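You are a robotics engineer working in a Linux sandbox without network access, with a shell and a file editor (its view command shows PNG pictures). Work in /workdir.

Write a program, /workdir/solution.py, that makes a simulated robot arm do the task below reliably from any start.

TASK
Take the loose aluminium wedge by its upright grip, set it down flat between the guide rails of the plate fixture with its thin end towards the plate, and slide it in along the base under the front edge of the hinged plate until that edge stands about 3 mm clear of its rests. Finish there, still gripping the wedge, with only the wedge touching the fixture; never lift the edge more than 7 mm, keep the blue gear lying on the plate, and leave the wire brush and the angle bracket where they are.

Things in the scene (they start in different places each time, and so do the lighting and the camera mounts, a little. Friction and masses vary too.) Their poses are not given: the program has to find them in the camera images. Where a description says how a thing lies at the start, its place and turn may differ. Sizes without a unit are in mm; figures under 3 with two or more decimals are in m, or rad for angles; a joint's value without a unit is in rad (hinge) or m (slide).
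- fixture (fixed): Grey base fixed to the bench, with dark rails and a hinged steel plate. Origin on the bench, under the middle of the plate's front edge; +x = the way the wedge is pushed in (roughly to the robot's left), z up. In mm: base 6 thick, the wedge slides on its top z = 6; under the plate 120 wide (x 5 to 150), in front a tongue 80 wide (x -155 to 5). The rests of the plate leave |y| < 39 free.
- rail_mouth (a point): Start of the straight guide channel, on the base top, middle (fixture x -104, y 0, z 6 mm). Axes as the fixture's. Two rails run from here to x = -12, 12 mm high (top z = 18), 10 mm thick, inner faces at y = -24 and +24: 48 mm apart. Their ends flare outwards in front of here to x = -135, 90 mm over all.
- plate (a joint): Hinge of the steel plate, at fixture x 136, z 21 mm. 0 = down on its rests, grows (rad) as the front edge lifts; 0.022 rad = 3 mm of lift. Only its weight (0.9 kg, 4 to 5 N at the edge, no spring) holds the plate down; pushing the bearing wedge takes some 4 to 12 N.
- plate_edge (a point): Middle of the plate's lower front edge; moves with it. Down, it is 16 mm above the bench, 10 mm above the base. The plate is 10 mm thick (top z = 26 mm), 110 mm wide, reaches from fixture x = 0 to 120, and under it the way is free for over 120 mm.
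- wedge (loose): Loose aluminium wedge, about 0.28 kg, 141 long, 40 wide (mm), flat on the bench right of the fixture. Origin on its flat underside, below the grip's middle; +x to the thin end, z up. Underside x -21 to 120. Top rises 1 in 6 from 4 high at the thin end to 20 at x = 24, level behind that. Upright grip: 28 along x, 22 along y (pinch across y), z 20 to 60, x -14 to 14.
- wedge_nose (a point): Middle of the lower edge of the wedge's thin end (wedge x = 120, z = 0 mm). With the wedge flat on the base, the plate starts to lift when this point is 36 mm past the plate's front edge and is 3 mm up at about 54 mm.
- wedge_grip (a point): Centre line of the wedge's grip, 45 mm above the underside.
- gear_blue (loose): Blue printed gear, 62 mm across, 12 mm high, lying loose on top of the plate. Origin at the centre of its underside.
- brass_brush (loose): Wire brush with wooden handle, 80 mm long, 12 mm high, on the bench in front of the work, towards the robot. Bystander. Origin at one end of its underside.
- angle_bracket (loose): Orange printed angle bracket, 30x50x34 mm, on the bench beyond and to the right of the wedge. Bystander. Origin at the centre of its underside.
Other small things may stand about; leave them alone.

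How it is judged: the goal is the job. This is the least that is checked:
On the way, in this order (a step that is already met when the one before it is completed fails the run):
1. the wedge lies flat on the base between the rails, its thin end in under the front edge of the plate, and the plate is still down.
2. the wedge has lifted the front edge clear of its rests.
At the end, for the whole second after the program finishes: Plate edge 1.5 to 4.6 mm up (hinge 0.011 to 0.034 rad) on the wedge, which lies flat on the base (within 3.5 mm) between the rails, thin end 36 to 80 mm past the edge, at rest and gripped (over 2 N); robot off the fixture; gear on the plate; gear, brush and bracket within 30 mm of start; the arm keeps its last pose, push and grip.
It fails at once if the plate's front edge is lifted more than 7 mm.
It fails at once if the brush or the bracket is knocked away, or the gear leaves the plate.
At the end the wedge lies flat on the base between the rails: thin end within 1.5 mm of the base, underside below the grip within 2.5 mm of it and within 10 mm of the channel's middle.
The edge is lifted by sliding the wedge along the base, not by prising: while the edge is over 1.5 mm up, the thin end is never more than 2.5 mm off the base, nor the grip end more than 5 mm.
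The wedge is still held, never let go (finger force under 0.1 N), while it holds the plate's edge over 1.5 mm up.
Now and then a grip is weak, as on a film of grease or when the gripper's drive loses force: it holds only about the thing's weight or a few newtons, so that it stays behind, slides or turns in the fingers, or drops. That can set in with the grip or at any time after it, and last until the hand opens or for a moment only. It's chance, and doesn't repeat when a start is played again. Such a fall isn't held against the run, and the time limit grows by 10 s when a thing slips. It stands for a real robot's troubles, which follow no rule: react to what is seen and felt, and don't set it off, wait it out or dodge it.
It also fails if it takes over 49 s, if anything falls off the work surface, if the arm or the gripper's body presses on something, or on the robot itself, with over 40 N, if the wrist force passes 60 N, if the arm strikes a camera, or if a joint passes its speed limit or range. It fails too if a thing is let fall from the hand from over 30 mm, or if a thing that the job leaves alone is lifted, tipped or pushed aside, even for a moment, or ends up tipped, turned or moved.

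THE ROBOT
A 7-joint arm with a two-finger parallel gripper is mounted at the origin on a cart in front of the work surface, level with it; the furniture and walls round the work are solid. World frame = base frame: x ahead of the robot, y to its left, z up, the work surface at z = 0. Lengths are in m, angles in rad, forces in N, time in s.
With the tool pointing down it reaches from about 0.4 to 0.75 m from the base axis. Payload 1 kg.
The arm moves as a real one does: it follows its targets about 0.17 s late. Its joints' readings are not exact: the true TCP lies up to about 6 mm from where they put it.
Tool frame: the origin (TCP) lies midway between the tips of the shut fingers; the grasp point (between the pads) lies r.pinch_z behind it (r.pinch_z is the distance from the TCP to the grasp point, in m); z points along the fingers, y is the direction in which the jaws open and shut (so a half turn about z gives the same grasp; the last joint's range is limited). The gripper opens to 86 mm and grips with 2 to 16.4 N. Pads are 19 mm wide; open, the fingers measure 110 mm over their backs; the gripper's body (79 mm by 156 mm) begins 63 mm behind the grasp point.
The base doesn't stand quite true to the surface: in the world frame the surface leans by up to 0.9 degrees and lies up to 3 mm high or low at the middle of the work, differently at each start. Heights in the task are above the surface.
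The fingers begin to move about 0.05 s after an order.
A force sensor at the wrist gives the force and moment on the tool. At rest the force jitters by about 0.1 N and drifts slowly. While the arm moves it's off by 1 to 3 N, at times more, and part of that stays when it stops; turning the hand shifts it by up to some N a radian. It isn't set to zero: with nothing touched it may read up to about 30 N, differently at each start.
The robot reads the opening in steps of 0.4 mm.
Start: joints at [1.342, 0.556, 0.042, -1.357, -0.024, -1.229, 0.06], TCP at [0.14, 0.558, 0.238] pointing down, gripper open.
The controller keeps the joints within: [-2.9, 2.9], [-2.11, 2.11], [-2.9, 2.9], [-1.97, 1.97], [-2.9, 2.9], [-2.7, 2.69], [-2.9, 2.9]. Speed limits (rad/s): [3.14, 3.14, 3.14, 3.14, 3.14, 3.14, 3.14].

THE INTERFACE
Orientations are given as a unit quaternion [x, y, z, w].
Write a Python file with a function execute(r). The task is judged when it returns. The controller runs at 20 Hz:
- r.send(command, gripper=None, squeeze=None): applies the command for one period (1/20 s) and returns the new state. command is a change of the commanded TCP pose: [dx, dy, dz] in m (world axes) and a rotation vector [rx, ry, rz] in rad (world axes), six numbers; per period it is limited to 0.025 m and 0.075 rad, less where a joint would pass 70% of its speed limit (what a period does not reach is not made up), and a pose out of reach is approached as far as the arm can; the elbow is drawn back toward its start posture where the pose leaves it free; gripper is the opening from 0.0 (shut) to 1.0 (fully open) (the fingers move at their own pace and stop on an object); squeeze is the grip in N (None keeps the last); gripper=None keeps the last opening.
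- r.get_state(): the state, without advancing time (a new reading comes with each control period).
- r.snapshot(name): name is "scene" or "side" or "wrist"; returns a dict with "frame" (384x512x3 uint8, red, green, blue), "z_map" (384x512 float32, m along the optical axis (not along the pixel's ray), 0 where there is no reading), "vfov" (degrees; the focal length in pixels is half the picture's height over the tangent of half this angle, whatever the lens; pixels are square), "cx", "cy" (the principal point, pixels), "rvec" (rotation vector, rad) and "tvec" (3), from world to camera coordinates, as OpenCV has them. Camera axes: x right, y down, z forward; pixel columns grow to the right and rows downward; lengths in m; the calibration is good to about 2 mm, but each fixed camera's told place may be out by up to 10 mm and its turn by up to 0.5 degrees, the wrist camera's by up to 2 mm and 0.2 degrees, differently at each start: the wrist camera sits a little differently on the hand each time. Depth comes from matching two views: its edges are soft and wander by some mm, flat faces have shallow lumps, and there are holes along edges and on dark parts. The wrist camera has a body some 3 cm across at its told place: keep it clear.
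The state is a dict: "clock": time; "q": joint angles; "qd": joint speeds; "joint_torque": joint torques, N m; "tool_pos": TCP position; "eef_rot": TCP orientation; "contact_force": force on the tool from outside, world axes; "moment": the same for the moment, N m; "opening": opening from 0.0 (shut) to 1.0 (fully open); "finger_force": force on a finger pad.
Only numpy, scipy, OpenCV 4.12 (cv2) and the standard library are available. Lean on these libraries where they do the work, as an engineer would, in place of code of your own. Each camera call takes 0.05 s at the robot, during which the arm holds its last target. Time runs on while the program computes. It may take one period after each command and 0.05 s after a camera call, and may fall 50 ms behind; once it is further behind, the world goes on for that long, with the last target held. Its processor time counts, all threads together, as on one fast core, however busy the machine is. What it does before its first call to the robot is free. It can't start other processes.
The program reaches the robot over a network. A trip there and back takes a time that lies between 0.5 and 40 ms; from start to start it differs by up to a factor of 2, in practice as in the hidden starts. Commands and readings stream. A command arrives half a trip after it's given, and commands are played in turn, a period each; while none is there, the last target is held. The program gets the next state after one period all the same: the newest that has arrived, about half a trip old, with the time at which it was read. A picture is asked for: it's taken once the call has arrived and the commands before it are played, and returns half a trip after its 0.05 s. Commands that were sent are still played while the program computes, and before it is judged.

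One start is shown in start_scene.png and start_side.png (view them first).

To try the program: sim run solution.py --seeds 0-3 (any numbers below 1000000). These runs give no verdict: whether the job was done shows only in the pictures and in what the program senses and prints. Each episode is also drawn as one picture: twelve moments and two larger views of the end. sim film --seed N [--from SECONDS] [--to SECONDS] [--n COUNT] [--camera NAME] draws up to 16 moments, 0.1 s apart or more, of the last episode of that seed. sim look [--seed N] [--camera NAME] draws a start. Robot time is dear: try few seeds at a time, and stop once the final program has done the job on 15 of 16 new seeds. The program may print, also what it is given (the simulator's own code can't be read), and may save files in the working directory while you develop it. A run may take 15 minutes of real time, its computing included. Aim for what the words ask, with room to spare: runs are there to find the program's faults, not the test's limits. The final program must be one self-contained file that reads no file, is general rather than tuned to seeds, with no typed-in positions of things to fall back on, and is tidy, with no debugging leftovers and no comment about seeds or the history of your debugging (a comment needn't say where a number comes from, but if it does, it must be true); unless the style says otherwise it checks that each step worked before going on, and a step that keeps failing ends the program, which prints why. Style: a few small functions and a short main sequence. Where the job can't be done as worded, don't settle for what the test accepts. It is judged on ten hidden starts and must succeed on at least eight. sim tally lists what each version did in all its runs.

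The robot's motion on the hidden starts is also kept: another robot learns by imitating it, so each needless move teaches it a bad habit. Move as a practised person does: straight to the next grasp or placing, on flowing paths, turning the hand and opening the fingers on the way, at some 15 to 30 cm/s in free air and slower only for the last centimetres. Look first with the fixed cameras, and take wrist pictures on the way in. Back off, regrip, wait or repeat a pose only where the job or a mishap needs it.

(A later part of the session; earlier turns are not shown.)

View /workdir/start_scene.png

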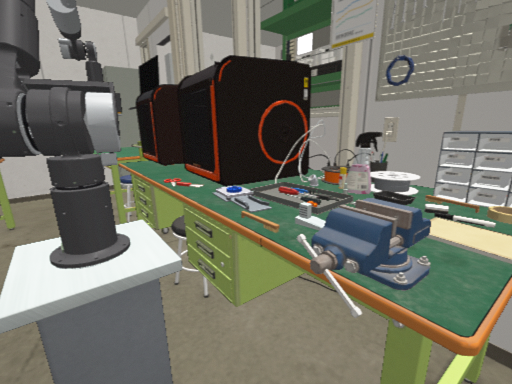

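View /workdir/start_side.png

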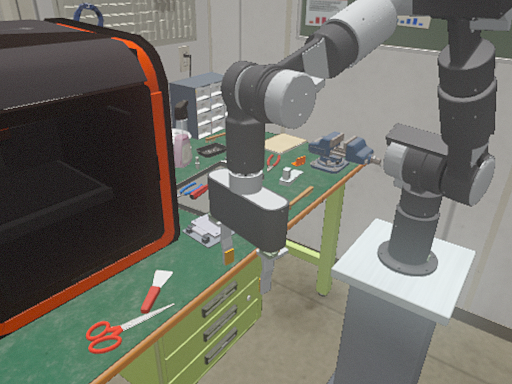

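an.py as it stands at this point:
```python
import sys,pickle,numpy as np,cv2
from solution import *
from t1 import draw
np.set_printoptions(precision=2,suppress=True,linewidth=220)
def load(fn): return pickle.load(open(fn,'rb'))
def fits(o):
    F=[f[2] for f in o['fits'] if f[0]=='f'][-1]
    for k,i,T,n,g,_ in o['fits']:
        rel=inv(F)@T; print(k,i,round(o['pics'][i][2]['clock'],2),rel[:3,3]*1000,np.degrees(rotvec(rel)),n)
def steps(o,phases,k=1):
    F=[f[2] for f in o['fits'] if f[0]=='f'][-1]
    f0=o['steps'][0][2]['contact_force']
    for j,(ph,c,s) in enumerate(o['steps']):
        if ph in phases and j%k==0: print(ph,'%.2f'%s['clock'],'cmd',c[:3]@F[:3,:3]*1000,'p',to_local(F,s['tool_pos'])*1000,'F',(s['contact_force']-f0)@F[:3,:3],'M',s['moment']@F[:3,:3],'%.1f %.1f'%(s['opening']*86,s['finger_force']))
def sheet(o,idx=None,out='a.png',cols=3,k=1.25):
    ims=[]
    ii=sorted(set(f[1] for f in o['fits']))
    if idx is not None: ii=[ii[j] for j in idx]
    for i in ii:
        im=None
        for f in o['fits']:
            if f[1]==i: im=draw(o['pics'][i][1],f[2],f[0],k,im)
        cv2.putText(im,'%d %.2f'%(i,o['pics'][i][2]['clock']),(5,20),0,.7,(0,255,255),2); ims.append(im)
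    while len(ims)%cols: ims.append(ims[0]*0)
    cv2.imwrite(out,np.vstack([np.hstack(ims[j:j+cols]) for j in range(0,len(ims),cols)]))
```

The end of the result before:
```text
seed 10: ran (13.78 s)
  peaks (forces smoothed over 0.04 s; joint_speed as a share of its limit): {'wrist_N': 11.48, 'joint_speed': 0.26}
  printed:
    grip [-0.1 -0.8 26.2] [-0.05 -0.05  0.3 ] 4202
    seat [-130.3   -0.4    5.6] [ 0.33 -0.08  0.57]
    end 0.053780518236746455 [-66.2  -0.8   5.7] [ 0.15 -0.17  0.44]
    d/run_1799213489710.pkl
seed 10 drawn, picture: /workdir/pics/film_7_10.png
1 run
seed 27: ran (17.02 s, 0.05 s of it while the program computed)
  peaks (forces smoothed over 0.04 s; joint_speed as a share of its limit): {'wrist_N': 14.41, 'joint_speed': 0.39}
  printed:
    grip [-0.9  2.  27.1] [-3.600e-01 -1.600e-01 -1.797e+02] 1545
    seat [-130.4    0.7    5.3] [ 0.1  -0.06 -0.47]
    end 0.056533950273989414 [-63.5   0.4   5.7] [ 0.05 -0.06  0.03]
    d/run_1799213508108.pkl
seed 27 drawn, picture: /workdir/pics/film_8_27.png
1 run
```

```bash
cd /workdir; python3 -c "
from an import *
import glob
for n,fn in enumerate(sorted(glob.glob('d/run*'))):
    o=load(fn); fits(o); steps(o,['close','seat','push','after']); sheet(o,[0,1,2,3,5,-6,-5,-3,-1],'ab'[n]+'.png')
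"
```

View /workdir/pics/film_7_10.png

View /workdir/a.png

View /workdir/b.png

```text
f 3 3.01 [ 2.32  0.23 -0.23] [-0.01 -0.18  0.3 ] 0
w 4 3.86 [-249.76   -0.2    -0.88] [ -0.01  -0.04 -73.94] 1133
w 5 4.56 [-250.1     0.45   -0.71] [ -0.19   0.19 -73.93] 1699
w 6 5.71 [-249.16    0.89   -0.51] [ -0.12   0.2  -74.24] 4202
w 7 6.21 [-246.82    5.78   12.36] [  0.81   0.22 -74.24] 4128
w 8 6.62 [-245.85    0.48   42.82] [ -0.31   0.45 -69.79] 4069
w 9 7.02 [-211.5    -4.97   46.1 ] [  0.15   0.04 -49.48] 4073
w 10 7.42 [-167.47   -4.88   46.06] [  0.24  -0.21 -22.74] 4071
w 11 7.82 [-136.81   -3.85   43.6 ] [-0.02 -0.28 -3.35] 4072
w 12 8.07 [-127.87   -1.67   33.87] [-0.06 -0.46  0.41] 4092
f 12 8.07 [0. 0. 0.] [0. 0. 0.] 0
w 13 9.17 [-130.26   -0.42    5.59] [ 0.33 -0.08  0.57] 4147
w 14 9.53 [-129.82   -1.08    5.54] [ 0.31 -0.1   0.85] 4156
w 15 9.88 [-118.01   -0.78    5.6 ] [-0.16 -0.07  0.33] 3961
w 16 10.22 [-105.66   -0.82    5.69] [-0.23 -0.03 -0.7 ] 3529
w 17 10.57 [-93.    -0.14   5.67] [ 0.02 -0.07 -0.52] 3092
w 18 10.93 [-83.     0.24   5.66] [ 0.05 -0.1  -0.79] 2735
w 19 11.28 [-71.28   0.35   5.66] [-0.13 -0.13 -0.5 ] 2370
w 20 11.63 [-67.7   -1.25   5.69] [ 0.24 -0.07  0.89] 2247
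w 21 12.18 [-66.22  -0.82   5.66] [ 0.15 -0.17  0.44] 2219
close 5.31 cmd [-0.02 -0.06  0.  ] p [-249.78    1.07   29.78] F [ 0.08 -0.58  0.17] M [ 0.19  0.84 -0.28] 52.0 0.0
close 5.36 cmd [-0.01 -0.07  0.  ] p [-249.83    1.08   28.04] F [ 0.4  -0.51  0.01] M [ 0.19  0.84 -0.28] 52.0 0.0
close 5.41 cmd [0. 0. 0.] p [-249.93    0.93   27.11] F [ 0.67 -0.46  0.03] M [ 0.19  0.84 -0.28] 52.0 0.0
close 5.46 cmd [0. 0. 0.] p [-250.01    0.7    26.66] F [ 0.34 -0.48  0.25] M [ 0.19  0.85 -0.27] 48.0 0.0
close 5.51 cmd [0. 0. 0.] p [-250.06    0.57   26.45] F [ 0.66 -0.52  0.56] M [ 0.18  0.84 -0.28] 40.8 0.0
close 5.56 cmd [0. 0. 0.] p [-250.02    0.52   26.29] F [ 0.5  -0.09  0.47] M [ 0.19  0.85 -0.28] 32.1 0.0
close 5.61 cmd [0. 0. 0.] p [-250.01    0.53   26.19] F [ 0.52 -0.27  0.68] M [ 0.18  0.85 -0.29] 23.1 0.0
close 5.66 cmd [0. 0. 0.] p [-250.11    0.51   26.18] F [ 0.53 -0.13  0.82] M [ 0.19  0.78 -0.28] 22.0 16.4
seat 8.12 cmd [-0.16  0.08 -1.08] p [-128.67   -0.1    55.09] F [ 0.58  0.43 -2.29] M [-0.31  0.79  0.62] 22.0 16.4
seat 8.17 cmd [-0.29 -0.27 -0.28] p [-128.67    0.53   53.33] F [ 0.52  0.18 -1.82] M [-0.31  0.78  0.62] 22.0 16.4
seat 8.22 cmd [-0.42 -0.25 -0.04] p [-128.64    0.71   52.07] F [ 0.04  0.59 -2.02] M [-0.34  0.77  0.61] 22.0 16.4
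seat 8.27 cmd [-0.44 -0.19 -0.41] p [-128.74    0.77   51.14] F [ 0.46 -0.12 -2.06] M [-0.34  0.78  0.62] 22.0 16.4
seat 8.32 cmd [-0.34 -0.16 -0.76] p [-129.06    1.05   50.46] F [ 0.16 -0.26 -1.38] M [-0.34  0.79  0.62] 22.0 16.4
seat 8.37 cmd [-0.11 -0.21 -1.1 ] p [-129.45    1.29   49.83] F [ 0.06  0.07 -1.72] M [-0.33  0.78  0.63] 22.0 16.4
seat 8.42 cmd [ 0.04 -0.24 -1.36] p [-129.76    1.32   49.09] F [ 0.12  0.21 -1.74] M [-0.33  0.78  0.62] 22.0 16.4
seat 8.47 cmd [ 0.01 -0.24 -1.52] p [-129.98    1.32   48.15] F [ 0.04 -0.22 -1.63] M [-0.34  0.79  0.61] 22.0 16.4
seat 8.52 cmd [-0.01 -0.23 -1.63] p [-130.04    1.29   46.98] F [-0.03 -0.27 -1.88] M [-0.33  0.77  0.6 ] 22.0 16.4
seat 8.57 cmd [-0.02 -0.22 -1.68] p [-130.04    1.22   45.6 ] F [-0.23  0.07 -1.87] M [-0.33  0.78  0.61] 22.0 16.4
seat 8.62 cmd [-0.01 -0.22 -1.68] p [-130.07    1.05   44.12] F [ 0.01  0.25 -1.14] M [-0.34  0.77  0.61] 22.0 16.4
seat 8.67 cmd [-0.   -0.2  -1.63] p [-130.08    0.91   42.51] F [-0.27  0.13 -1.4 ] M [-0.34  0.78  0.61] 22.0 16.4
seat 8.72 cmd [-0.   -0.18 -1.52] p [-130.11    0.8    40.86] F [ 0.15  0.27 -2.04] M [-0.34  0.78  0.6 ] 22.0 16.4
seat 8.77 cmd [-0.   -0.17 -1.36] p [-130.14    0.64   39.23] F [-0.1   0.33 -2.32] M [-0.33  0.77  0.61] 22.0 16.4
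seat 8.82 cmd [ 0.   -0.15 -1.15] p [-130.13    0.48   37.65] F [-0.07  0.05 -2.57] M [-0.33  0.77  0.6 ] 22.0 16.4
seat 8.87 cmd [-0.   -0.   -1.19] p [-130.12    0.37   36.18] F [ 0.03  0.39 -2.23] M [-0.33  0.78  0.6 ] 22.0 16.4
seat 8.92 cmd [-0.   -0.   -0.87] p [-130.15    0.28   34.83] F [ 0.01  0.43 -2.4 ] M [-0.34  0.77  0.6 ] 22.0 16.4
seat 8.97 cmd [-0.  -0.  -0.5] p [-130.16    0.2    33.63] F [-0.09  0.19 -2.25] M [-0.34  0.78  0.6 ] 22.0 16.4
seat 9.02 cmd [-0.  -0.  -0.3] p [-130.14    0.25   32.56] F [ 0.06 -0.13 -1.92] M [-0.33  0.78  0.61] 22.0 16.4
seat 9.07 cmd [-0.  -0.  -0.3] p [-130.26   -0.26   32.31] F [-0.51 -0.48 -0.54] M [-0.35  0.7   0.64] 22.0 16.4
seat 9.12 cmd [-0.  -0.  -0.3] p [-130.3    -0.52   32.25] F [0.11 0.78 5.27] M [-0.16  0.56  0.63] 22.0 16.4
push 9.22 cmd [ 0.4  -0.    0.05] p [-130.29   -0.53   32.23] F [ 0.76  1.93 10.67] M [0.03 0.45 0.63] 22.0 16.4
push 9.27 cmd [ 0.8  -0.    0.16] p [-130.31   -0.54   32.23] F [ 0.65  2.43 11.3 ] M [0.07 0.46 0.63] 22.0 16.4
push 9.32 cmd [1.2  0.   0.17] p [-130.31   -0.53   32.22] F [ 0.12  2.27 10.93] M [0.08 0.52 0.63] 22.0 16.4
push 9.37 cmd [1.59 0.   0.16] p [-130.3    -0.51   32.23] F [-0.56  2.1  10.15] M [0.06 0.65 0.64] 22.0 16.4
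push 9.42 cmd [ 1.99 -0.    0.15] p [-130.3    -0.52   32.24] F [-1.93  1.82  8.96] M [0.01 0.84 0.63] 22.0 16.4
push 9.47 cmd [ 1.99 -0.    0.13] p [-130.03   -0.79   32.25] F [-2.78  0.94  6.64] M [-0.11  0.9   0.65] 22.0 16.4
push 9.57 cmd [ 1.99 -0.    0.08] p [-126.23   -1.64   32.26] F [-1.59  0.03  5.13] M [-0.16  0.84  0.63] 22.0 16.4
push 9.62 cmd [ 1.99 -0.    0.05] p [-124.74   -1.79   32.26] F [-1.23  0.41  5.27] M [-0.17  0.86  0.64] 22.0 16.4
push 9.68 cmd [ 1.99 -0.    0.05] p [-123.77   -1.77   32.26] F [-1.73 -0.04  4.67] M [-0.2   0.88  0.63] 22.0 16.4
push 9.72 cmd [ 1.99 -0.    0.04] p [-122.32   -1.77   32.29] F [-1.98 -0.23  4.91] M [-0.2   0.87  0.62] 22.0 16.4
push 9.78 cmd [ 1.99 -0.    0.04] p [-120.29   -1.79   32.28] F [-2.2  -0.05  5.04] M [-0.19  0.86  0.62] 22.0 16.4
push 9.82 cmd [ 1.99 -0.    0.05] p [-118.14   -1.88   32.29] F [-1.76  0.58  5.34] M [-0.17  0.88  0.62] 22.0 16.4
push 9.93 cmd [ 1.99 -0.    0.05] p [-114.15   -2.1    32.3 ] F [-1.6   0.3   5.06] M [-0.18  0.87  0.62] 22.0 16.4
push 9.97 cmd [ 1.99 -0.    0.05] p [-112.71   -2.16   32.31] F [-1.76 -0.12  5.12] M [-0.18  0.88  0.64] 22.0 16.4
push 10.03 cmd [ 1.99 -0.    0.05] p [-111.47   -2.16   32.31] F [-1.73  0.17  4.29] M [-0.19  0.88  0.62] 22.0 16.4
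push 10.07 cmd [ 1.99 -0.    0.03] p [-109.86   -2.19   32.31] F [-2.23  0.29  4.53] M [-0.2   0.88  0.62] 22.0 16.4
push 10.12 cmd [ 1.99 -0.    0.04] p [-107.79   -2.25   32.32] F [-1.59  0.25  5.1 ] M [-0.17  0.89  0.62] 22.0 16.4
push 10.18 cmd [ 1.99 -0.    0.05] p [-105.68   -2.35   32.34] F [-1.8  -0.02  5.07] M [-0.19  0.89  0.62] 22.0 16.4
push 10.28 cmd [ 1.99 -0.    0.05] p [-101.71   -2.36   32.34] F [-1.6  -0.    5.28] M [-0.2   0.89  0.63] 22.0 16.4
push 10.32 cmd [ 1.99 -0.    0.05] p [-100.27   -2.34   32.34] F [-1.49 -0.19  4.61] M [-0.2   0.88  0.63] 22.0 16.4
push 10.38 cmd [ 1.99 -0.    0.04] p [-99.    -2.24  32.34] F [-1.85 -0.78  4.38] M [-0.23  0.9   0.62] 22.0 16.4
push 10.43 cmd [ 1.99 -0.    0.03] p [-97.31  -2.07  32.32] F [-2.11 -0.69  4.52] M [-0.23  0.91  0.62] 22.0 16.4
push 10.47 cmd [ 1.99 -0.    0.04] p [-95.22  -1.97  32.33] F [-2.2  -0.39  4.91] M [-0.2   0.9   0.63] 22.0 16.4
push 10.53 cmd [ 1.99 -0.    0.04] p [-93.11  -1.91  32.32] F [-2.21 -0.41  4.97] M [-0.2   0.92  0.63] 22.0 16.4
push 10.62 cmd [ 1.99 -0.    0.05] p [-89.25  -1.87  32.32] F [-1.7  -0.35  5.01] M [-0.2   0.9   0.62] 22.0 16.4
push 10.68 cmd [ 1.99 -0.    0.05] p [-87.82  -1.85  32.34] F [-1.93  0.14  4.71] M [-0.2   0.92  0.62] 22.0 16.4
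push 10.72 cmd [ 1.99 -0.    0.04] p [-86.54  -1.8   32.34] F [-1.96 -0.19  4.93] M [-0.21  0.92  0.61] 22.0 16.4
push 10.78 cmd [ 1.99 -0.    0.04] p [-84.92  -1.73  32.35] F [-2.02  0.08  5.17] M [-0.22  0.92  0.62] 22.0 16.4
push 10.82 cmd [ 1.99 -0.    0.05] p [-83.7   -1.64  32.33] F [-4.94 -0.66  4.02] M [-0.29  1.38  0.6 ] 22.0 16.4
push 10.88 cmd [ 1.92 -0.    0.03] p [-83.17  -1.45  32.34] F [-5.12 -0.11  3.53] M [-0.3   1.36  0.61] 22.0 16.4
push 10.97 cmd [ 1.82 -0.    0.02] p [-79.19  -1.2   32.34] F [-3.98 -0.31  3.94] M [-0.32  1.39  0.6 ] 22.0 16.4
push 11.03 cmd [ 1.06 -0.    0.02] p [-76.97  -1.21  32.33] F [-4.12  0.36  3.35] M [-0.32  1.4   0.6 ] 22.0 16.4
push 11.07 cmd [ 0.8  -0.    0.01] p [-75.56  -1.23  32.35] F [-4.88  0.25  3.92] M [-0.32  1.42  0.61] 22.0 16.4
push 11.12 cmd [ 0.75 -0.    0.02] p [-74.24  -1.22  32.34] F [-5.02 -0.37  4.63] M [-0.33  1.46  0.61] 22.0 16.4
push 11.18 cmd [ 0.73 -0.    0.04] p [-72.71  -1.26  32.36] F [-4.76 -0.31  4.59] M [-0.32  1.48  0.61] 22.0 16.4
push 11.22 cmd [ 0.64 -0.    0.04] p [-71.36  -1.27  32.35] F [-4.45 -0.14  4.14] M [-0.33  1.45  0.62] 22.0 16.4
push 11.32 cmd [ 0.48 -0.    0.03] p [-70.01  -1.22  32.36] F [-4.92 -0.12  4.02] M [-0.35  1.48  0.6 ] 22.0 16.4
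push 11.38 cmd [ 0.27 -0.    0.03] p [-69.5   -1.2   32.35] F [-4.79 -0.22  3.9 ] M [-0.36  1.46  0.6 ] 22.0 16.4
push 11.43 cmd [ 0.27 -0.    0.02] p [-68.97  -1.18  32.36] F [-4.75 -0.18  3.9 ] M [-0.36  1.47  0.6 ] 22.0 16.4
push 11.47 cmd [ 0.25 -0.    0.02] p [-68.5   -1.2   32.39] F [-4.61 -0.24  3.73] M [-0.37  1.46  0.6 ] 22.0 16.4
push 11.53 cmd [ 0.23 -0.    0.02] p [-68.11  -1.16  32.37] F [-4.81 -0.3   3.74] M [-0.38  1.47  0.6 ] 22.0 16.4
push 11.57 cmd [ 0.2  -0.    0.02] p [-67.79  -1.14  32.37] F [-4.55 -0.45  3.55] M [-0.39  1.47  0.61] 22.0 16.4
push 11.68 cmd [ 0.16 -0.    0.02] p [-67.16  -1.11  32.37] F [-4.66 -0.26  3.21] M [-0.4   1.44  0.61] 22.0 16.4
push 11.73 cmd [ 0.06 -0.    0.01] p [-66.98  -1.07  32.35] F [-4.65 -0.47  3.07] M [-0.4   1.44  0.6 ] 22.0 16.4
push 11.78 cmd [ 0.06 -0.    0.01] p [-66.84  -1.09  32.38] F [-4.34 -0.49  2.87] M [-0.42  1.44  0.6 ] 22.0 16.4
push 11.83 cmd [ 0.07 -0.    0.  ] p [-66.72  -1.09  32.38] F [-4.37 -0.38  2.79] M [-0.42  1.42  0.59] 22.0 16.4
push 11.88 cmd [ 0.07 -0.    0.  ] p [-66.6   -1.09  32.38] F [-4.38 -0.36  2.45] M [-0.43  1.42  0.59] 22.0 16.4
push 11.93 cmd [0. 0. 0.] p [-66.49  -1.08  32.38] F [-4.35 -0.34  2.36] M [-0.43  1.42  0.6 ] 22.0 16.4
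push 11.98 cmd [0. 0. 0.] p [-66.42  -1.05  32.38] F [-4.23 -0.38  2.18] M [-0.43  1.41  0.6 ] 22.0 16.4
push 12.03 cmd [0. 0. 0.] p [-66.35  -1.03  32.38] F [-4.14 -0.55  1.95] M [-0.44  1.4   0.61] 22.0 16.4
push 12.08 cmd [0. 0. 0.] p [-66.31  -1.03  32.37] F [-4.09 -0.46  1.94] M [-0.43  1.39  0.61] 22.0 16.4
push 12.13 cmd [0. 0. 0.] p [-66.29  -1.03  32.4 ] F [-3.92 -0.43  1.68] M [-0.44  1.39  0.62] 22.0 16.4
after 12.23 cmd [0. 0. 0.] p [-66.24  -1.    32.38] F [-4.12 -0.38  1.51] M [-0.44  1.37  0.61] 22.0 16.4
after 12.28 cmd [0. 0. 0.] p [-66.24  -1.    32.39] F [-3.96 -0.33  1.39] M [-0.45  1.35  0.62] 22.0 16.4
after 12.33 cmd [0. 0. 0.] p [-66.22  -0.97  32.37] F [-3.88 -0.27  1.31] M [-0.43  1.33  0.62] 22.0 16.4
f 3 2.7 [ 1.9  -5.52  0.46] [-0.44 -0.28 -0.25] 0
w 4 3.65 [-281.    -79.61   -1.03] [ -0.08   0.64 135.39] 470
w 5 4.36 [-281.85  -79.33   -1.39] [ -0.15   0.47 134.78] 1253
w 6 5.51 [-282.75  -79.69   -1.54] [ -0.03   0.38 134.24] 1545
w 7 6.01 [-282.51  -76.68   12.1 ] [  0.13   0.23 134.34] 1528
w 8 6.41 [-281.6   -79.64   40.77] [  0.19   0.95 132.1 ] 1520
w 9 6.81 [-264.21  -78.41   45.87] [ -0.22   0.87 118.8 ] 1505
w 10 7.21 [-236.    -70.03   47.9 ] [-0.68  0.65 96.9 ] 1501
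w 11 7.61 [-203.1   -56.09   45.52] [-0.53  0.25 70.44] 1487
w 12 8.01 [-171.28  -40.15   44.64] [-0.65 -0.25 43.54] 1508
w 13 8.41 [-146.    -24.75   44.38] [-0.58 -0.34 20.14] 1506
w 14 8.81 [-130.05  -14.32   43.66] [-1.01 -0.39  4.63] 1514
w 15 9.17 [-129.99   -6.95   30.86] [-0.27  0.06  0.11] 1512
f 15 9.17 [ 0. -0.  0.] [0. 0. 0.] 0
w 16 10.17 [-130.4     0.67    5.35] [ 0.1  -0.06 -0.47] 1519
w 17 10.52 [-130.41    0.33    5.4 ] [ 0.19 -0.02 -0.49] 1518
w 18 10.87 [-122.05    0.06    5.42] [-0.03 -0.01  0.1 ] 1523
w 19 11.22 [-109.28    1.29    5.42] [-0.03 -0.07 -0.67] 1527
w 20 11.57 [-96.21   1.55   5.55] [ 0.23 -0.01 -0.66] 1521
w 21 11.92 [-82.95   2.36   5.63] [-0.02 -0.09 -0.88] 1506
w 22 12.27 [-70.73   2.25   5.7 ] [ 0.2  -0.06 -0.06] 1408
w 23 12.62 [-67.69   2.04   5.78] [ 0.17 -0.07 -0.23] 1376
w 24 12.97 [-67.23   2.29   5.77] [ 0.07 -0.14  0.31] 1346
w 25 13.32 [-67.17   1.69   5.68] [ 0.05 -0.08  0.34] 1361
w 26 13.68 [-67.01   1.2    5.65] [ 0.06 -0.16  0.42] 1354
w 27 14.03 [-66.97   1.44   5.65] [ 0.02 -0.15  0.64] 1355
w 28 14.38 [-66.9    1.06   5.68] [-0.14 -0.15  0.49] 1357
w 29 14.72 [-66.86   1.4    5.71] [-0.01 -0.12  0.41] 1355
w 30 15.07 [-66.64   1.     5.62] [ 0.05 -0.11  0.2 ] 1357
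w 31 15.38 [-63.47   0.37   5.69] [ 0.05 -0.06  0.03] 1298
close 5.11 cmd [-0.01 -0.08 -0.  ] p [-281.64  -78.42   28.99] F [-0.32  0.15  0.21] M [0.12 0.08 0.  ] 52.0 0.0
close 5.16 cmd [-0.02 -0.08 -0.  ] p [-281.61  -78.46   27.39] F [-0.25 -0.1   0.43] M [ 0.11  0.07 -0.  ] 52.0 0.0
close 5.21 cmd [0. 0. 0.] p [-281.58  -78.66   26.56] F [-0.22 -0.25  0.44] M [0.12 0.08 0.  ] 52.0 0.0
close 5.26 cmd [0. 0. 0.] p [-281.52  -78.91   26.16] F [ 0.13 -0.3   0.37] M [0.11 0.08 0.  ] 48.0 0.0
close 5.31 cmd [0. 0. 0.] p [-281.36  -79.1    25.95] F [ 0.31 -0.37  0.4 ] M [0.12 0.08 0.  ] 40.8 0.0
close 5.36 cmd [0. 0. 0.] p [-281.21  -79.18   25.81] F [ 0.07 -0.28  0.44] M [ 0.11  0.07 -0.  ] 32.1 0.0
close 5.41 cmd [0. 0. 0.] p [-280.79  -78.82   25.61] F [0.32 0.2  1.65] M [ 0.3  -0.13 -0.02] 23.1 1.0
close 5.46 cmd [0. 0. 0.] p [-280.78  -78.83   25.61] F [0.21 0.47 0.91] M [ 0.27  0.   -0.03] 22.0 16.3
seat 9.22 cmd [ 0.1   0.45 -1.03] p [-130.98   -6.53   53.91] F [ 0.55  0.72 -3.  ] M [ 0.2   0.24 -0.02] 22.0 16.3
seat 9.27 cmd [-0.06  0.79 -0.35] p [-129.88   -5.88   52.25] F [ 0.43  0.87 -2.91] M [ 0.2   0.18 -0.03] 22.0 16.3
seat 9.32 cmd [-0.34  1.03 -0.17] p [-129.28   -5.4    50.99] F [ 0.69  0.82 -2.98] M [ 0.17  0.17 -0.02] 22.0 16.3
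seat 9.37 cmd [-0.42  1.02 -0.54] p [-129.46   -4.87   50.15] F [ 0.3   0.55 -2.85] M [ 0.16  0.2  -0.02] 22.0 16.3
seat 9.42 cmd [-0.3   0.85 -0.86] p [-129.9    -4.09   49.55] F [ 0.31  0.57 -2.47] M [ 0.17  0.22 -0.03] 22.0 16.3
seat 9.47 cmd [-0.08  0.35 -1.14] p [-130.29   -3.22   48.9 ] F [ 0.23  0.58 -2.27] M [ 0.18  0.21 -0.02] 22.0 16.3
seat 9.52 cmd [ 0.03  0.02 -1.36] p [-130.52   -2.41   48.07] F [ 0.18  0.54 -2.37] M [ 0.18  0.21 -0.03] 22.0 16.3
seat 9.57 cmd [-0.01  0.02 -1.52] p [-130.68   -1.8    47.06] F [ 0.14  0.85 -2.87] M [ 0.18  0.2  -0.03] 22.0 16.3
seat 9.62 cmd [-0.03  0.02 -1.63] p [-130.83   -1.4    45.85] F [ 0.1   0.67 -3.09] M [ 0.18  0.21 -0.02] 22.0 16.3
seat 9.67 cmd [-0.01  0.03 -1.68] p [-130.96   -1.2    44.5 ] F [ 0.72  0.45 -2.83] M [ 0.17  0.2  -0.03] 22.0 16.3
seat 9.72 cmd [ 0.01  0.   -1.68] p [-131.06   -1.03   43.02] F [ 0.83  0.64 -2.26] M [ 0.18  0.2  -0.03] 22.0 16.3
seat 9.77 cmd [ 0.02 -0.02 -1.63] p [-131.07   -0.92   41.41] F [ 0.24  1.1  -2.45] M [ 0.18  0.2  -0.02] 22.0 16.3
seat 9.82 cmd [ 0.02 -0.03 -1.52] p [-131.11   -0.8    39.77] F [ 0.33  1.1  -2.93] M [ 0.17  0.2  -0.02] 22.0 16.3
seat 9.87 cmd [ 0.02 -0.04 -1.36] p [-131.12   -0.75   38.14] F [ 0.32  0.89 -3.17] M [ 0.18  0.2  -0.03] 22.0 16.3
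seat 9.92 cmd [ 0.02 -0.04 -1.15] p [-131.11   -0.71   36.58] F [ 0.03  0.57 -2.81] M [ 0.17  0.2  -0.02] 22.0 16.3
seat 9.97 cmd [-0.01  0.02 -1.19] p [-131.11   -0.71   35.1 ] F [ 0.22  0.57 -2.85] M [ 0.19  0.2  -0.03] 22.0 16.3
seat 10.02 cmd [-0.01  0.01 -0.87] p [-131.12   -0.71   33.76] F [ 0.67  0.46 -2.97] M [ 0.19  0.19 -0.02] 22.0 16.3
seat 10.07 cmd [-0.    0.01 -0.5 ] p [-131.08   -0.72   32.56] F [ 0.59  0.4  -2.78] M [ 0.18  0.21 -0.03] 22.0 16.3
seat 10.12 cmd [-0.   0.  -0.3] p [-131.21   -1.11   32.51] F [1.12 1.19 4.71] M [ 0.34  0.04 -0.01] 22.0 16.3
push 10.22 cmd [0.4  0.   0.06] p [-131.21   -1.13   32.47] F [ 1.72  3.03 12.44] M [ 0.71 -0.05 -0.03] 22.0 16.3
push 10.27 cmd [0.8  0.01 0.2 ] p [-131.22   -1.12   32.47] F [ 1.96  3.26 13.9 ] M [ 0.74 -0.08 -0.02] 22.0 16.3
push 10.32 cmd [1.2  0.01 0.2 ] p [-131.21   -1.11   32.46] F [ 1.66  3.18 14.26] M [ 0.77 -0.04 -0.04] 22.0 16.3
push 10.37 cmd [1.59 0.01 0.2 ] p [-131.21   -1.14   32.47] F [ 1.76  3.35 14.29] M [ 0.77 -0.07 -0.02] 22.0 16.3
push 10.42 cmd [1.99 0.02 0.2 ] p [-131.21   -1.13   32.48] F [ 1.79  3.35 13.97] M [ 0.78 -0.05 -0.01] 22.0 16.3
push 10.47 cmd [1.99 0.02 0.2 ] p [-131.2    -1.13   32.48] F [ 0.09  3.35 13.28] M [0.77 0.24 0.01] 22.0 16.3
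push 10.57 cmd [1.99 0.02 0.2 ] p [-130.46   -1.6    32.47] F [-2.61  1.86 11.98] M [0.62 0.74 0.03] 22.0 16.3
push 10.62 cmd [1.99 0.   0.2 ] p [-129.6    -1.96   32.48] F [-3.67  1.13 11.65] M [0.47 0.81 0.  ] 22.0 16.3
push 10.67 cmd [1.99 0.   0.2 ] p [-128.28   -2.08   32.49] F [-3.54  0.88 12.45] M [0.43 0.8  0.01] 22.0 16.4
push 10.72 cmd [1.99 0.   0.2 ] p [-126.69   -2.1    32.48] F [-3.58  0.45 13.04] M [0.35 0.8  0.  ] 22.0 16.4
push 10.77 cmd [1.99 0.   0.2 ] p [-124.74   -2.02   32.47] F [-3.03  0.47 13.58] M [0.36 0.82 0.  ] 22.0 16.4
push 10.82 cmd [1.99 0.   0.2 ] p [-122.8    -1.82   32.5 ] F [-3.25  0.21 13.43] M [0.34 0.8  0.01] 22.0 16.4
push 10.92 cmd [1.99 0.   0.2 ] p [-119.16   -1.26   32.5 ] F [-3.09  0.06 12.79] M [ 0.27  0.73 -0.02] 22.0 16.4
push 10.97 cmd [1.99 0.   0.2 ] p [-117.62   -1.06   32.53] F [-2.76  0.58 12.  ] M [ 0.28  0.73 -0.01] 22.0 16.4
push 11.02 cmd [1.99 0.   0.2 ] p [-116.2    -0.93   32.53] F [-2.97  0.3  10.87] M [ 0.23  0.72 -0.01] 22.0 16.4
push 11.07 cmd [1.99 0.   0.18] p [-114.43   -0.75   32.53] F [-2.52  0.6  10.08] M [ 0.21  0.68 -0.02] 22.0 16.4
push 11.12 cmd [1.99 0.   0.17] p [-112.27   -0.63   32.54] F [-2.32  0.64 10.21] M [ 0.2   0.65 -0.02] 22.0 16.4
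push 11.17 cmd [1.99 0.   0.17] p [-110.1    -0.51   32.55] F [-2.55  1.23  9.44] M [ 0.17  0.62 -0.03] 22.0 16.4
push 11.27 cmd [1.99 0.   0.16] p [-105.99   -0.32   32.58] F [-1.77  0.4   8.36] M [ 0.13  0.56 -0.03] 22.0 16.4
push 11.32 cmd [1.99 0.   0.13] p [-104.39   -0.24   32.59] F [-2.15  0.72  7.61] M [ 0.12  0.56 -0.03] 22.0 16.4
push 11.37 cmd [1.99 0.   0.12] p [-103.03   -0.14   32.6 ] F [-2.21  0.63  7.02] M [ 0.08  0.54 -0.03] 22.0 16.4
push 11.42 cmd [1.99 0.   0.11] p [-101.3    -0.02   32.61] F [-1.75  0.75  6.65] M [ 0.05  0.51 -0.03] 22.0 16.4
push 11.47 cmd [1.99 0.   0.1 ] p [-99.21   0.05  32.63] F [-2.05  0.11  6.21] M [ 0.05  0.51 -0.04] 22.0 16.4
push 11.52 cmd [1.99 0.   0.09] p [-97.02   0.11  32.62] F [-1.67  1.19  5.91] M [ 0.05  0.48 -0.05] 22.0 16.4
push 11.62 cmd [1.99 0.   0.08] p [-93.08   0.22  32.65] F [-1.79  0.97  5.93] M [ 0.04  0.46 -0.05] 22.0 16.4
push 11.67 cmd [1.99 0.   0.08] p [-91.56   0.27  32.65] F [-1.71  0.81  5.1 ] M [ 0.04  0.45 -0.06] 22.0 16.4
push 11.72 cmd [1.99 0.   0.07] p [-90.29   0.33  32.66] F [-1.46  0.39  4.82] M [ 0.03  0.46 -0.05] 22.0 16.4
push 11.77 cmd [1.99 0.   0.06] p [-88.56   0.47  32.68] F [-2.03  0.46  4.16] M [ 0.01  0.45 -0.05] 22.0 16.4
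push 11.82 cmd [1.99 0.   0.05] p [-86.13   0.64  32.73] F [-1.11  0.54  3.77] M [ 0.05  0.43 -0.05] 22.0 16.4
push 11.87 cmd [1.99 0.   0.04] p [-83.75   0.62  32.73] F [-2.28  0.92  2.47] M [ 0.04  0.78 -0.04] 22.0 16.4
push 11.97 cmd [1.79 0.   0.02] p [-81.14   0.74  32.77] F [-3.9   0.37 -0.43] M [-0.    0.82 -0.04] 22.0 16.4
push 12.02 cmd [ 1.32  0.   -0.04] p [-78.84   0.74  32.79] F [-2.94  0.48 -0.62] M [-0.    0.79 -0.04] 22.0 16.4
push 12.07 cmd [ 0.99 -0.   -0.05] p [-76.35   0.7   32.8 ] F [-2.73  0.74 -0.72] M [ 0.03  0.77 -0.04] 22.0 16.4
push 12.12 cmd [ 0.69 -0.   -0.05] p [-74.35   0.64  32.81] F [-3.39  0.75 -1.61] M [ 0.04  0.77 -0.03] 22.0 16.4
push 12.17 cmd [ 0.55 -0.   -0.07] p [-72.8    0.6   32.83] F [-3.25  0.94 -1.77] M [ 0.05  0.77 -0.03] 22.0 16.4
push 12.22 cmd [ 0.49 -0.   -0.07] p [-71.54   0.59  32.83] F [-2.98  0.82 -2.31] M [ 0.06  0.75 -0.02] 22.0 16.4
push 12.32 cmd [ 0.4  -0.   -0.08] p [-69.76   0.51  32.86] F [-2.46  1.15 -3.52] M [ 0.1   0.74 -0.02] 22.0 16.4
push 12.37 cmd [ 0.16 -0.   -0.1 ] p [-69.27   0.49  32.87] F [-2.6   0.97 -3.66] M [ 0.12  0.74 -0.01] 22.0 16.4
push 12.42 cmd [ 0.17 -0.   -0.11] p [-68.93   0.45  32.88] F [-2.61  1.25 -3.73] M [ 0.14  0.75 -0.  ] 22.0 16.4
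push 12.47 cmd [ 0.17 -0.   -0.11] p [-68.72   0.43  32.9 ] F [-2.57  1.18 -3.86] M [0.16 0.74 0.01] 22.0 16.4
push 12.52 cmd [ 0.19 -0.   -0.11] p [-68.53   0.42  32.9 ] F [-2.61  1.46 -4.1 ] M [0.17 0.75 0.  ] 22.0 16.4
push 12.57 cmd [ 0.2  -0.   -0.12] p [-68.45   0.42  32.92] F [-2.64  1.53 -4.14] M [0.2  0.74 0.02] 22.0 16.4
push 12.67 cmd [ 0.19 -0.   -0.12] p [-68.24   0.4   32.92] F [-2.57  1.54 -4.3 ] M [0.21 0.74 0.03] 22.0 16.4
push 12.72 cmd [ 0.15 -0.   -0.12] p [-68.17   0.41  32.92] F [-2.49  1.66 -4.29] M [0.23 0.73 0.04] 22.0 16.4
push 12.77 cmd [ 0.14 -0.   -0.12] p [-68.09   0.41  32.92] F [-2.43  1.43 -4.41] M [0.23 0.72 0.05] 22.0 16.4
push 12.82 cmd [ 0.13 -0.   -0.12] p [-68.02   0.37  32.89] F [-2.16  1.87 -4.28] M [0.29 0.69 0.05] 22.0 16.3
push 12.87 cmd [ 0.13 -0.   -0.12] p [-68.04   0.35  32.87] F [-2.02  2.07 -4.1 ] M [0.33 0.64 0.07] 22.0 16.3
push 12.92 cmd [ 0.15 -0.   -0.12] p [-68.03   0.3   32.87] F [-1.61  2.24 -4.03] M [0.36 0.57 0.07] 22.0 16.3
push 13.02 cmd [ 0.13 -0.   -0.11] p [-68.06   0.22  32.86] F [-1.16  2.64 -3.69] M [0.43 0.45 0.1 ] 22.0 16.3
push 13.07 cmd [ 0.14  0.   -0.11] p [-68.04   0.19  32.84] F [-1.08  2.74 -3.43] M [0.47 0.41 0.12] 22.0 16.3
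push 13.12 cmd [ 0.14  0.   -0.1 ] p [-68.05   0.14  32.83] F [-1.23  3.15 -1.77] M [0.51 0.45 0.11] 22.0 16.3
push 13.17 cmd [ 0.14  0.01 -0.07] p [-68.01   0.04  32.83] F [-1.64  3.08 -0.28] M [0.57 0.48 0.12] 22.0 16.3
push 13.22 cmd [ 0.14  0.01 -0.04] p [-68.01  -0.    32.82] F [-1.89  3.41  0.72] M [0.61 0.52 0.12] 22.0 16.3
push 13.27 cmd [ 0.14  0.02 -0.02] p [-68.    -0.06  32.8 ] F [-2.05  3.67  2.13] M [0.66 0.54 0.12] 22.0 16.3
push 13.37 cmd [0.13 0.02 0.01] p [-67.95  -0.22  32.79] F [-2.69  4.39  4.32] M [0.73 0.62 0.13] 22.0 16.3
push 13.42 cmd [0.12 0.04 0.05] p [-67.91  -0.33  32.79] F [-2.74  4.46  5.61] M [0.76 0.65 0.16] 22.0 16.3
push 13.47 cmd [0.12 0.04 0.08] p [-67.83  -0.42  32.77] F [-2.93  4.44  6.62] M [0.78 0.67 0.16] 22.0 16.3
push 13.52 cmd [0.11 0.04 0.1 ] p [-67.82  -0.43  32.76] F [-2.88  4.53  6.95] M [0.77 0.67 0.15] 22.0 16.3
push 13.57 cmd [0.11 0.04 0.11] p [-67.82  -0.45  32.77] F [-2.87  4.64  7.08] M [0.78 0.66 0.16] 22.0 16.3
push 13.62 cmd [0.11 0.04 0.11] p [-67.83  -0.45  32.77] F [-2.84  4.64  7.15] M [0.76 0.64 0.17] 22.0 16.3
push 13.72 cmd [0.11 0.04 0.11] p [-67.83  -0.44  32.77] F [-2.73  4.62  7.41] M [0.74 0.62 0.18] 22.0 16.3
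push 13.78 cmd [0.11 0.04 0.11] p [-67.82  -0.42  32.75] F [-2.77  4.45  7.4 ] M [0.73 0.62 0.18] 22.0 16.3
push 13.82 cmd [0.11 0.04 0.11] p [-67.83  -0.43  32.77] F [-3.12  4.28  7.06] M [0.71 0.66 0.17] 22.0 16.3
push 13.88 cmd [0.12 0.03 0.11] p [-67.83  -0.44  32.78] F [-3.25  4.11  7.05] M [0.7  0.66 0.17] 22.0 16.3
push 13.93 cmd [0.12 0.03 0.11] p [-67.85  -0.46  32.78] F [-3.29  4.11  6.89] M [0.67 0.66 0.17] 22.0 16.3
push 13.97 cmd [0.12 0.03 0.1 ] p [-67.84  -0.43  32.77] F [-3.5   4.    6.73] M [0.66 0.68 0.17] 22.0 16.3
push 14.07 cmd [0.1  0.03 0.1 ] p [-67.83  -0.44  32.78] F [-3.66  3.69  6.6 ] M [0.62 0.69 0.17] 22.0 16.3
push 14.12 cmd [0.1  0.02 0.1 ] p [-67.82  -0.44  32.78] F [-3.54  3.69  6.47] M [0.6  0.69 0.18] 22.0 16.3
push 14.18 cmd [0.11 0.02 0.1 ] p [-67.83  -0.46  32.79] F [-3.67  3.67  6.48] M [0.6  0.69 0.18] 22.0 16.3
push 14.22 cmd [0.11 0.02 0.1 ] p [-67.85  -0.45  32.77] F [-3.85  3.65  6.32] M [0.58 0.7  0.19] 22.0 16.3
push 14.28 cmd [0.12 0.02 0.09] p [-67.73  -0.48  32.77] F [-3.51  3.57  6.18] M [0.58 0.69 0.15] 22.0 16.3
push 14.32 cmd [0.09 0.02 0.09] p [-67.71  -0.46  32.76] F [-3.56  3.4   6.21] M [0.55 0.7  0.14] 22.0 16.3
push 14.43 cmd [0.09 0.02 0.09] p [-67.71  -0.49  32.78] F [-3.79  3.24  6.01] M [0.51 0.69 0.16] 22.0 16.3
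push 14.47 cmd [0.1  0.01 0.09] p [-67.72  -0.51  32.78] F [-3.73  3.29  6.03] M [0.5  0.68 0.15] 22.0 16.3
push 14.53 cmd [0.1  0.01 0.09] p [-67.73  -0.5   32.78] F [-4.06  3.18  6.01] M [0.49 0.69 0.15] 22.0 16.3
push 14.57 cmd [0.11 0.01 0.09] p [-67.73  -0.5   32.78] F [-3.85  3.15  6.05] M [0.48 0.69 0.15] 22.0 16.3
push 14.62 cmd [0.11 0.01 0.09] p [-67.71  -0.52  32.8 ] F [-3.97  2.95  6.04] M [0.46 0.7  0.15] 22.0 16.3
push 14.68 cmd [0.1  0.01 0.09] p [-67.65  -0.5   32.77] F [-3.95  2.88  6.44] M [0.44 0.69 0.11] 22.0 16.4
push 14.78 cmd [0.08 0.01 0.1 ] p [-67.67  -0.53  32.78] F [-4.03  3.14  5.5 ] M [0.5  0.74 0.11] 22.0 16.4
push 14.82 cmd [0.09 0.01 0.08] p [-67.66  -0.52  32.79] F [-4.25  3.22  5.7 ] M [0.48 0.74 0.11] 22.0 16.4
push 14.88 cmd [0.1  0.01 0.08] p [-67.65  -0.53  32.79] F [-4.33  3.19  5.62] M [0.47 0.74 0.13] 22.0 16.4
push 14.93 cmd [0.1  0.01 0.08] p [-67.65  -0.51  32.77] F [-4.14  3.15  5.66] M [0.46 0.74 0.11] 22.0 16.4
push 14.97 cmd [0.1  0.01 0.08] p [-67.53  -0.57  32.78] F [-4.13  2.9   5.66] M [0.45 0.72 0.1 ] 22.0 16.4
push 15.03 cmd [0.07 0.01 0.08] p [-67.51  -0.59  32.8 ] F [-4.35  2.92  5.78] M [0.42 0.73 0.09] 22.0 16.4
push 15.12 cmd [0. 0. 0.] p [-67.17  -0.7   32.79] F [-4.07  2.73  3.73] M [0.37 0.68 0.06] 22.0 16.4
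push 15.18 cmd [0. 0. 0.] p [-66.82  -0.87  32.78] F [-4.36  2.5   3.58] M [0.31 0.73 0.05] 22.0 16.4
push 15.22 cmd [0. 0. 0.] p [-66.26  -1.02  32.79] F [-3.96  1.56  1.47] M [0.23 0.73 0.02] 22.0 16.4
push 15.28 cmd [0. 0. 0.] p [-65.4   -1.17  32.79] F [-3.44  0.91 -0.3 ] M [ 0.15  0.74 -0.02] 22.0 16.4
push 15.32 cmd [0. 0. 0.] p [-64.3   -1.23  32.8 ] F [-3.21  0.61 -1.99] M [ 0.11  0.7  -0.04] 22.0 16.4
after 15.43 cmd [0. 0. 0.] p [-62.72  -1.03  32.91] F [-2.09  0.04 -4.61] M [ 0.09  0.69 -0.07] 22.0 16.4
after 15.47 cmd [0. 0. 0.] p [-62.6   -1.08  33.15] F [-2.15  0.26 -5.72] M [ 0.1   0.74 -0.08] 22.0 16.4
after 15.53 cmd [0. 0. 0.] p [-62.52  -1.1   33.36] F [-2.    0.4  -6.36] M [ 0.09  0.77 -0.09] 22.0 16.4
```

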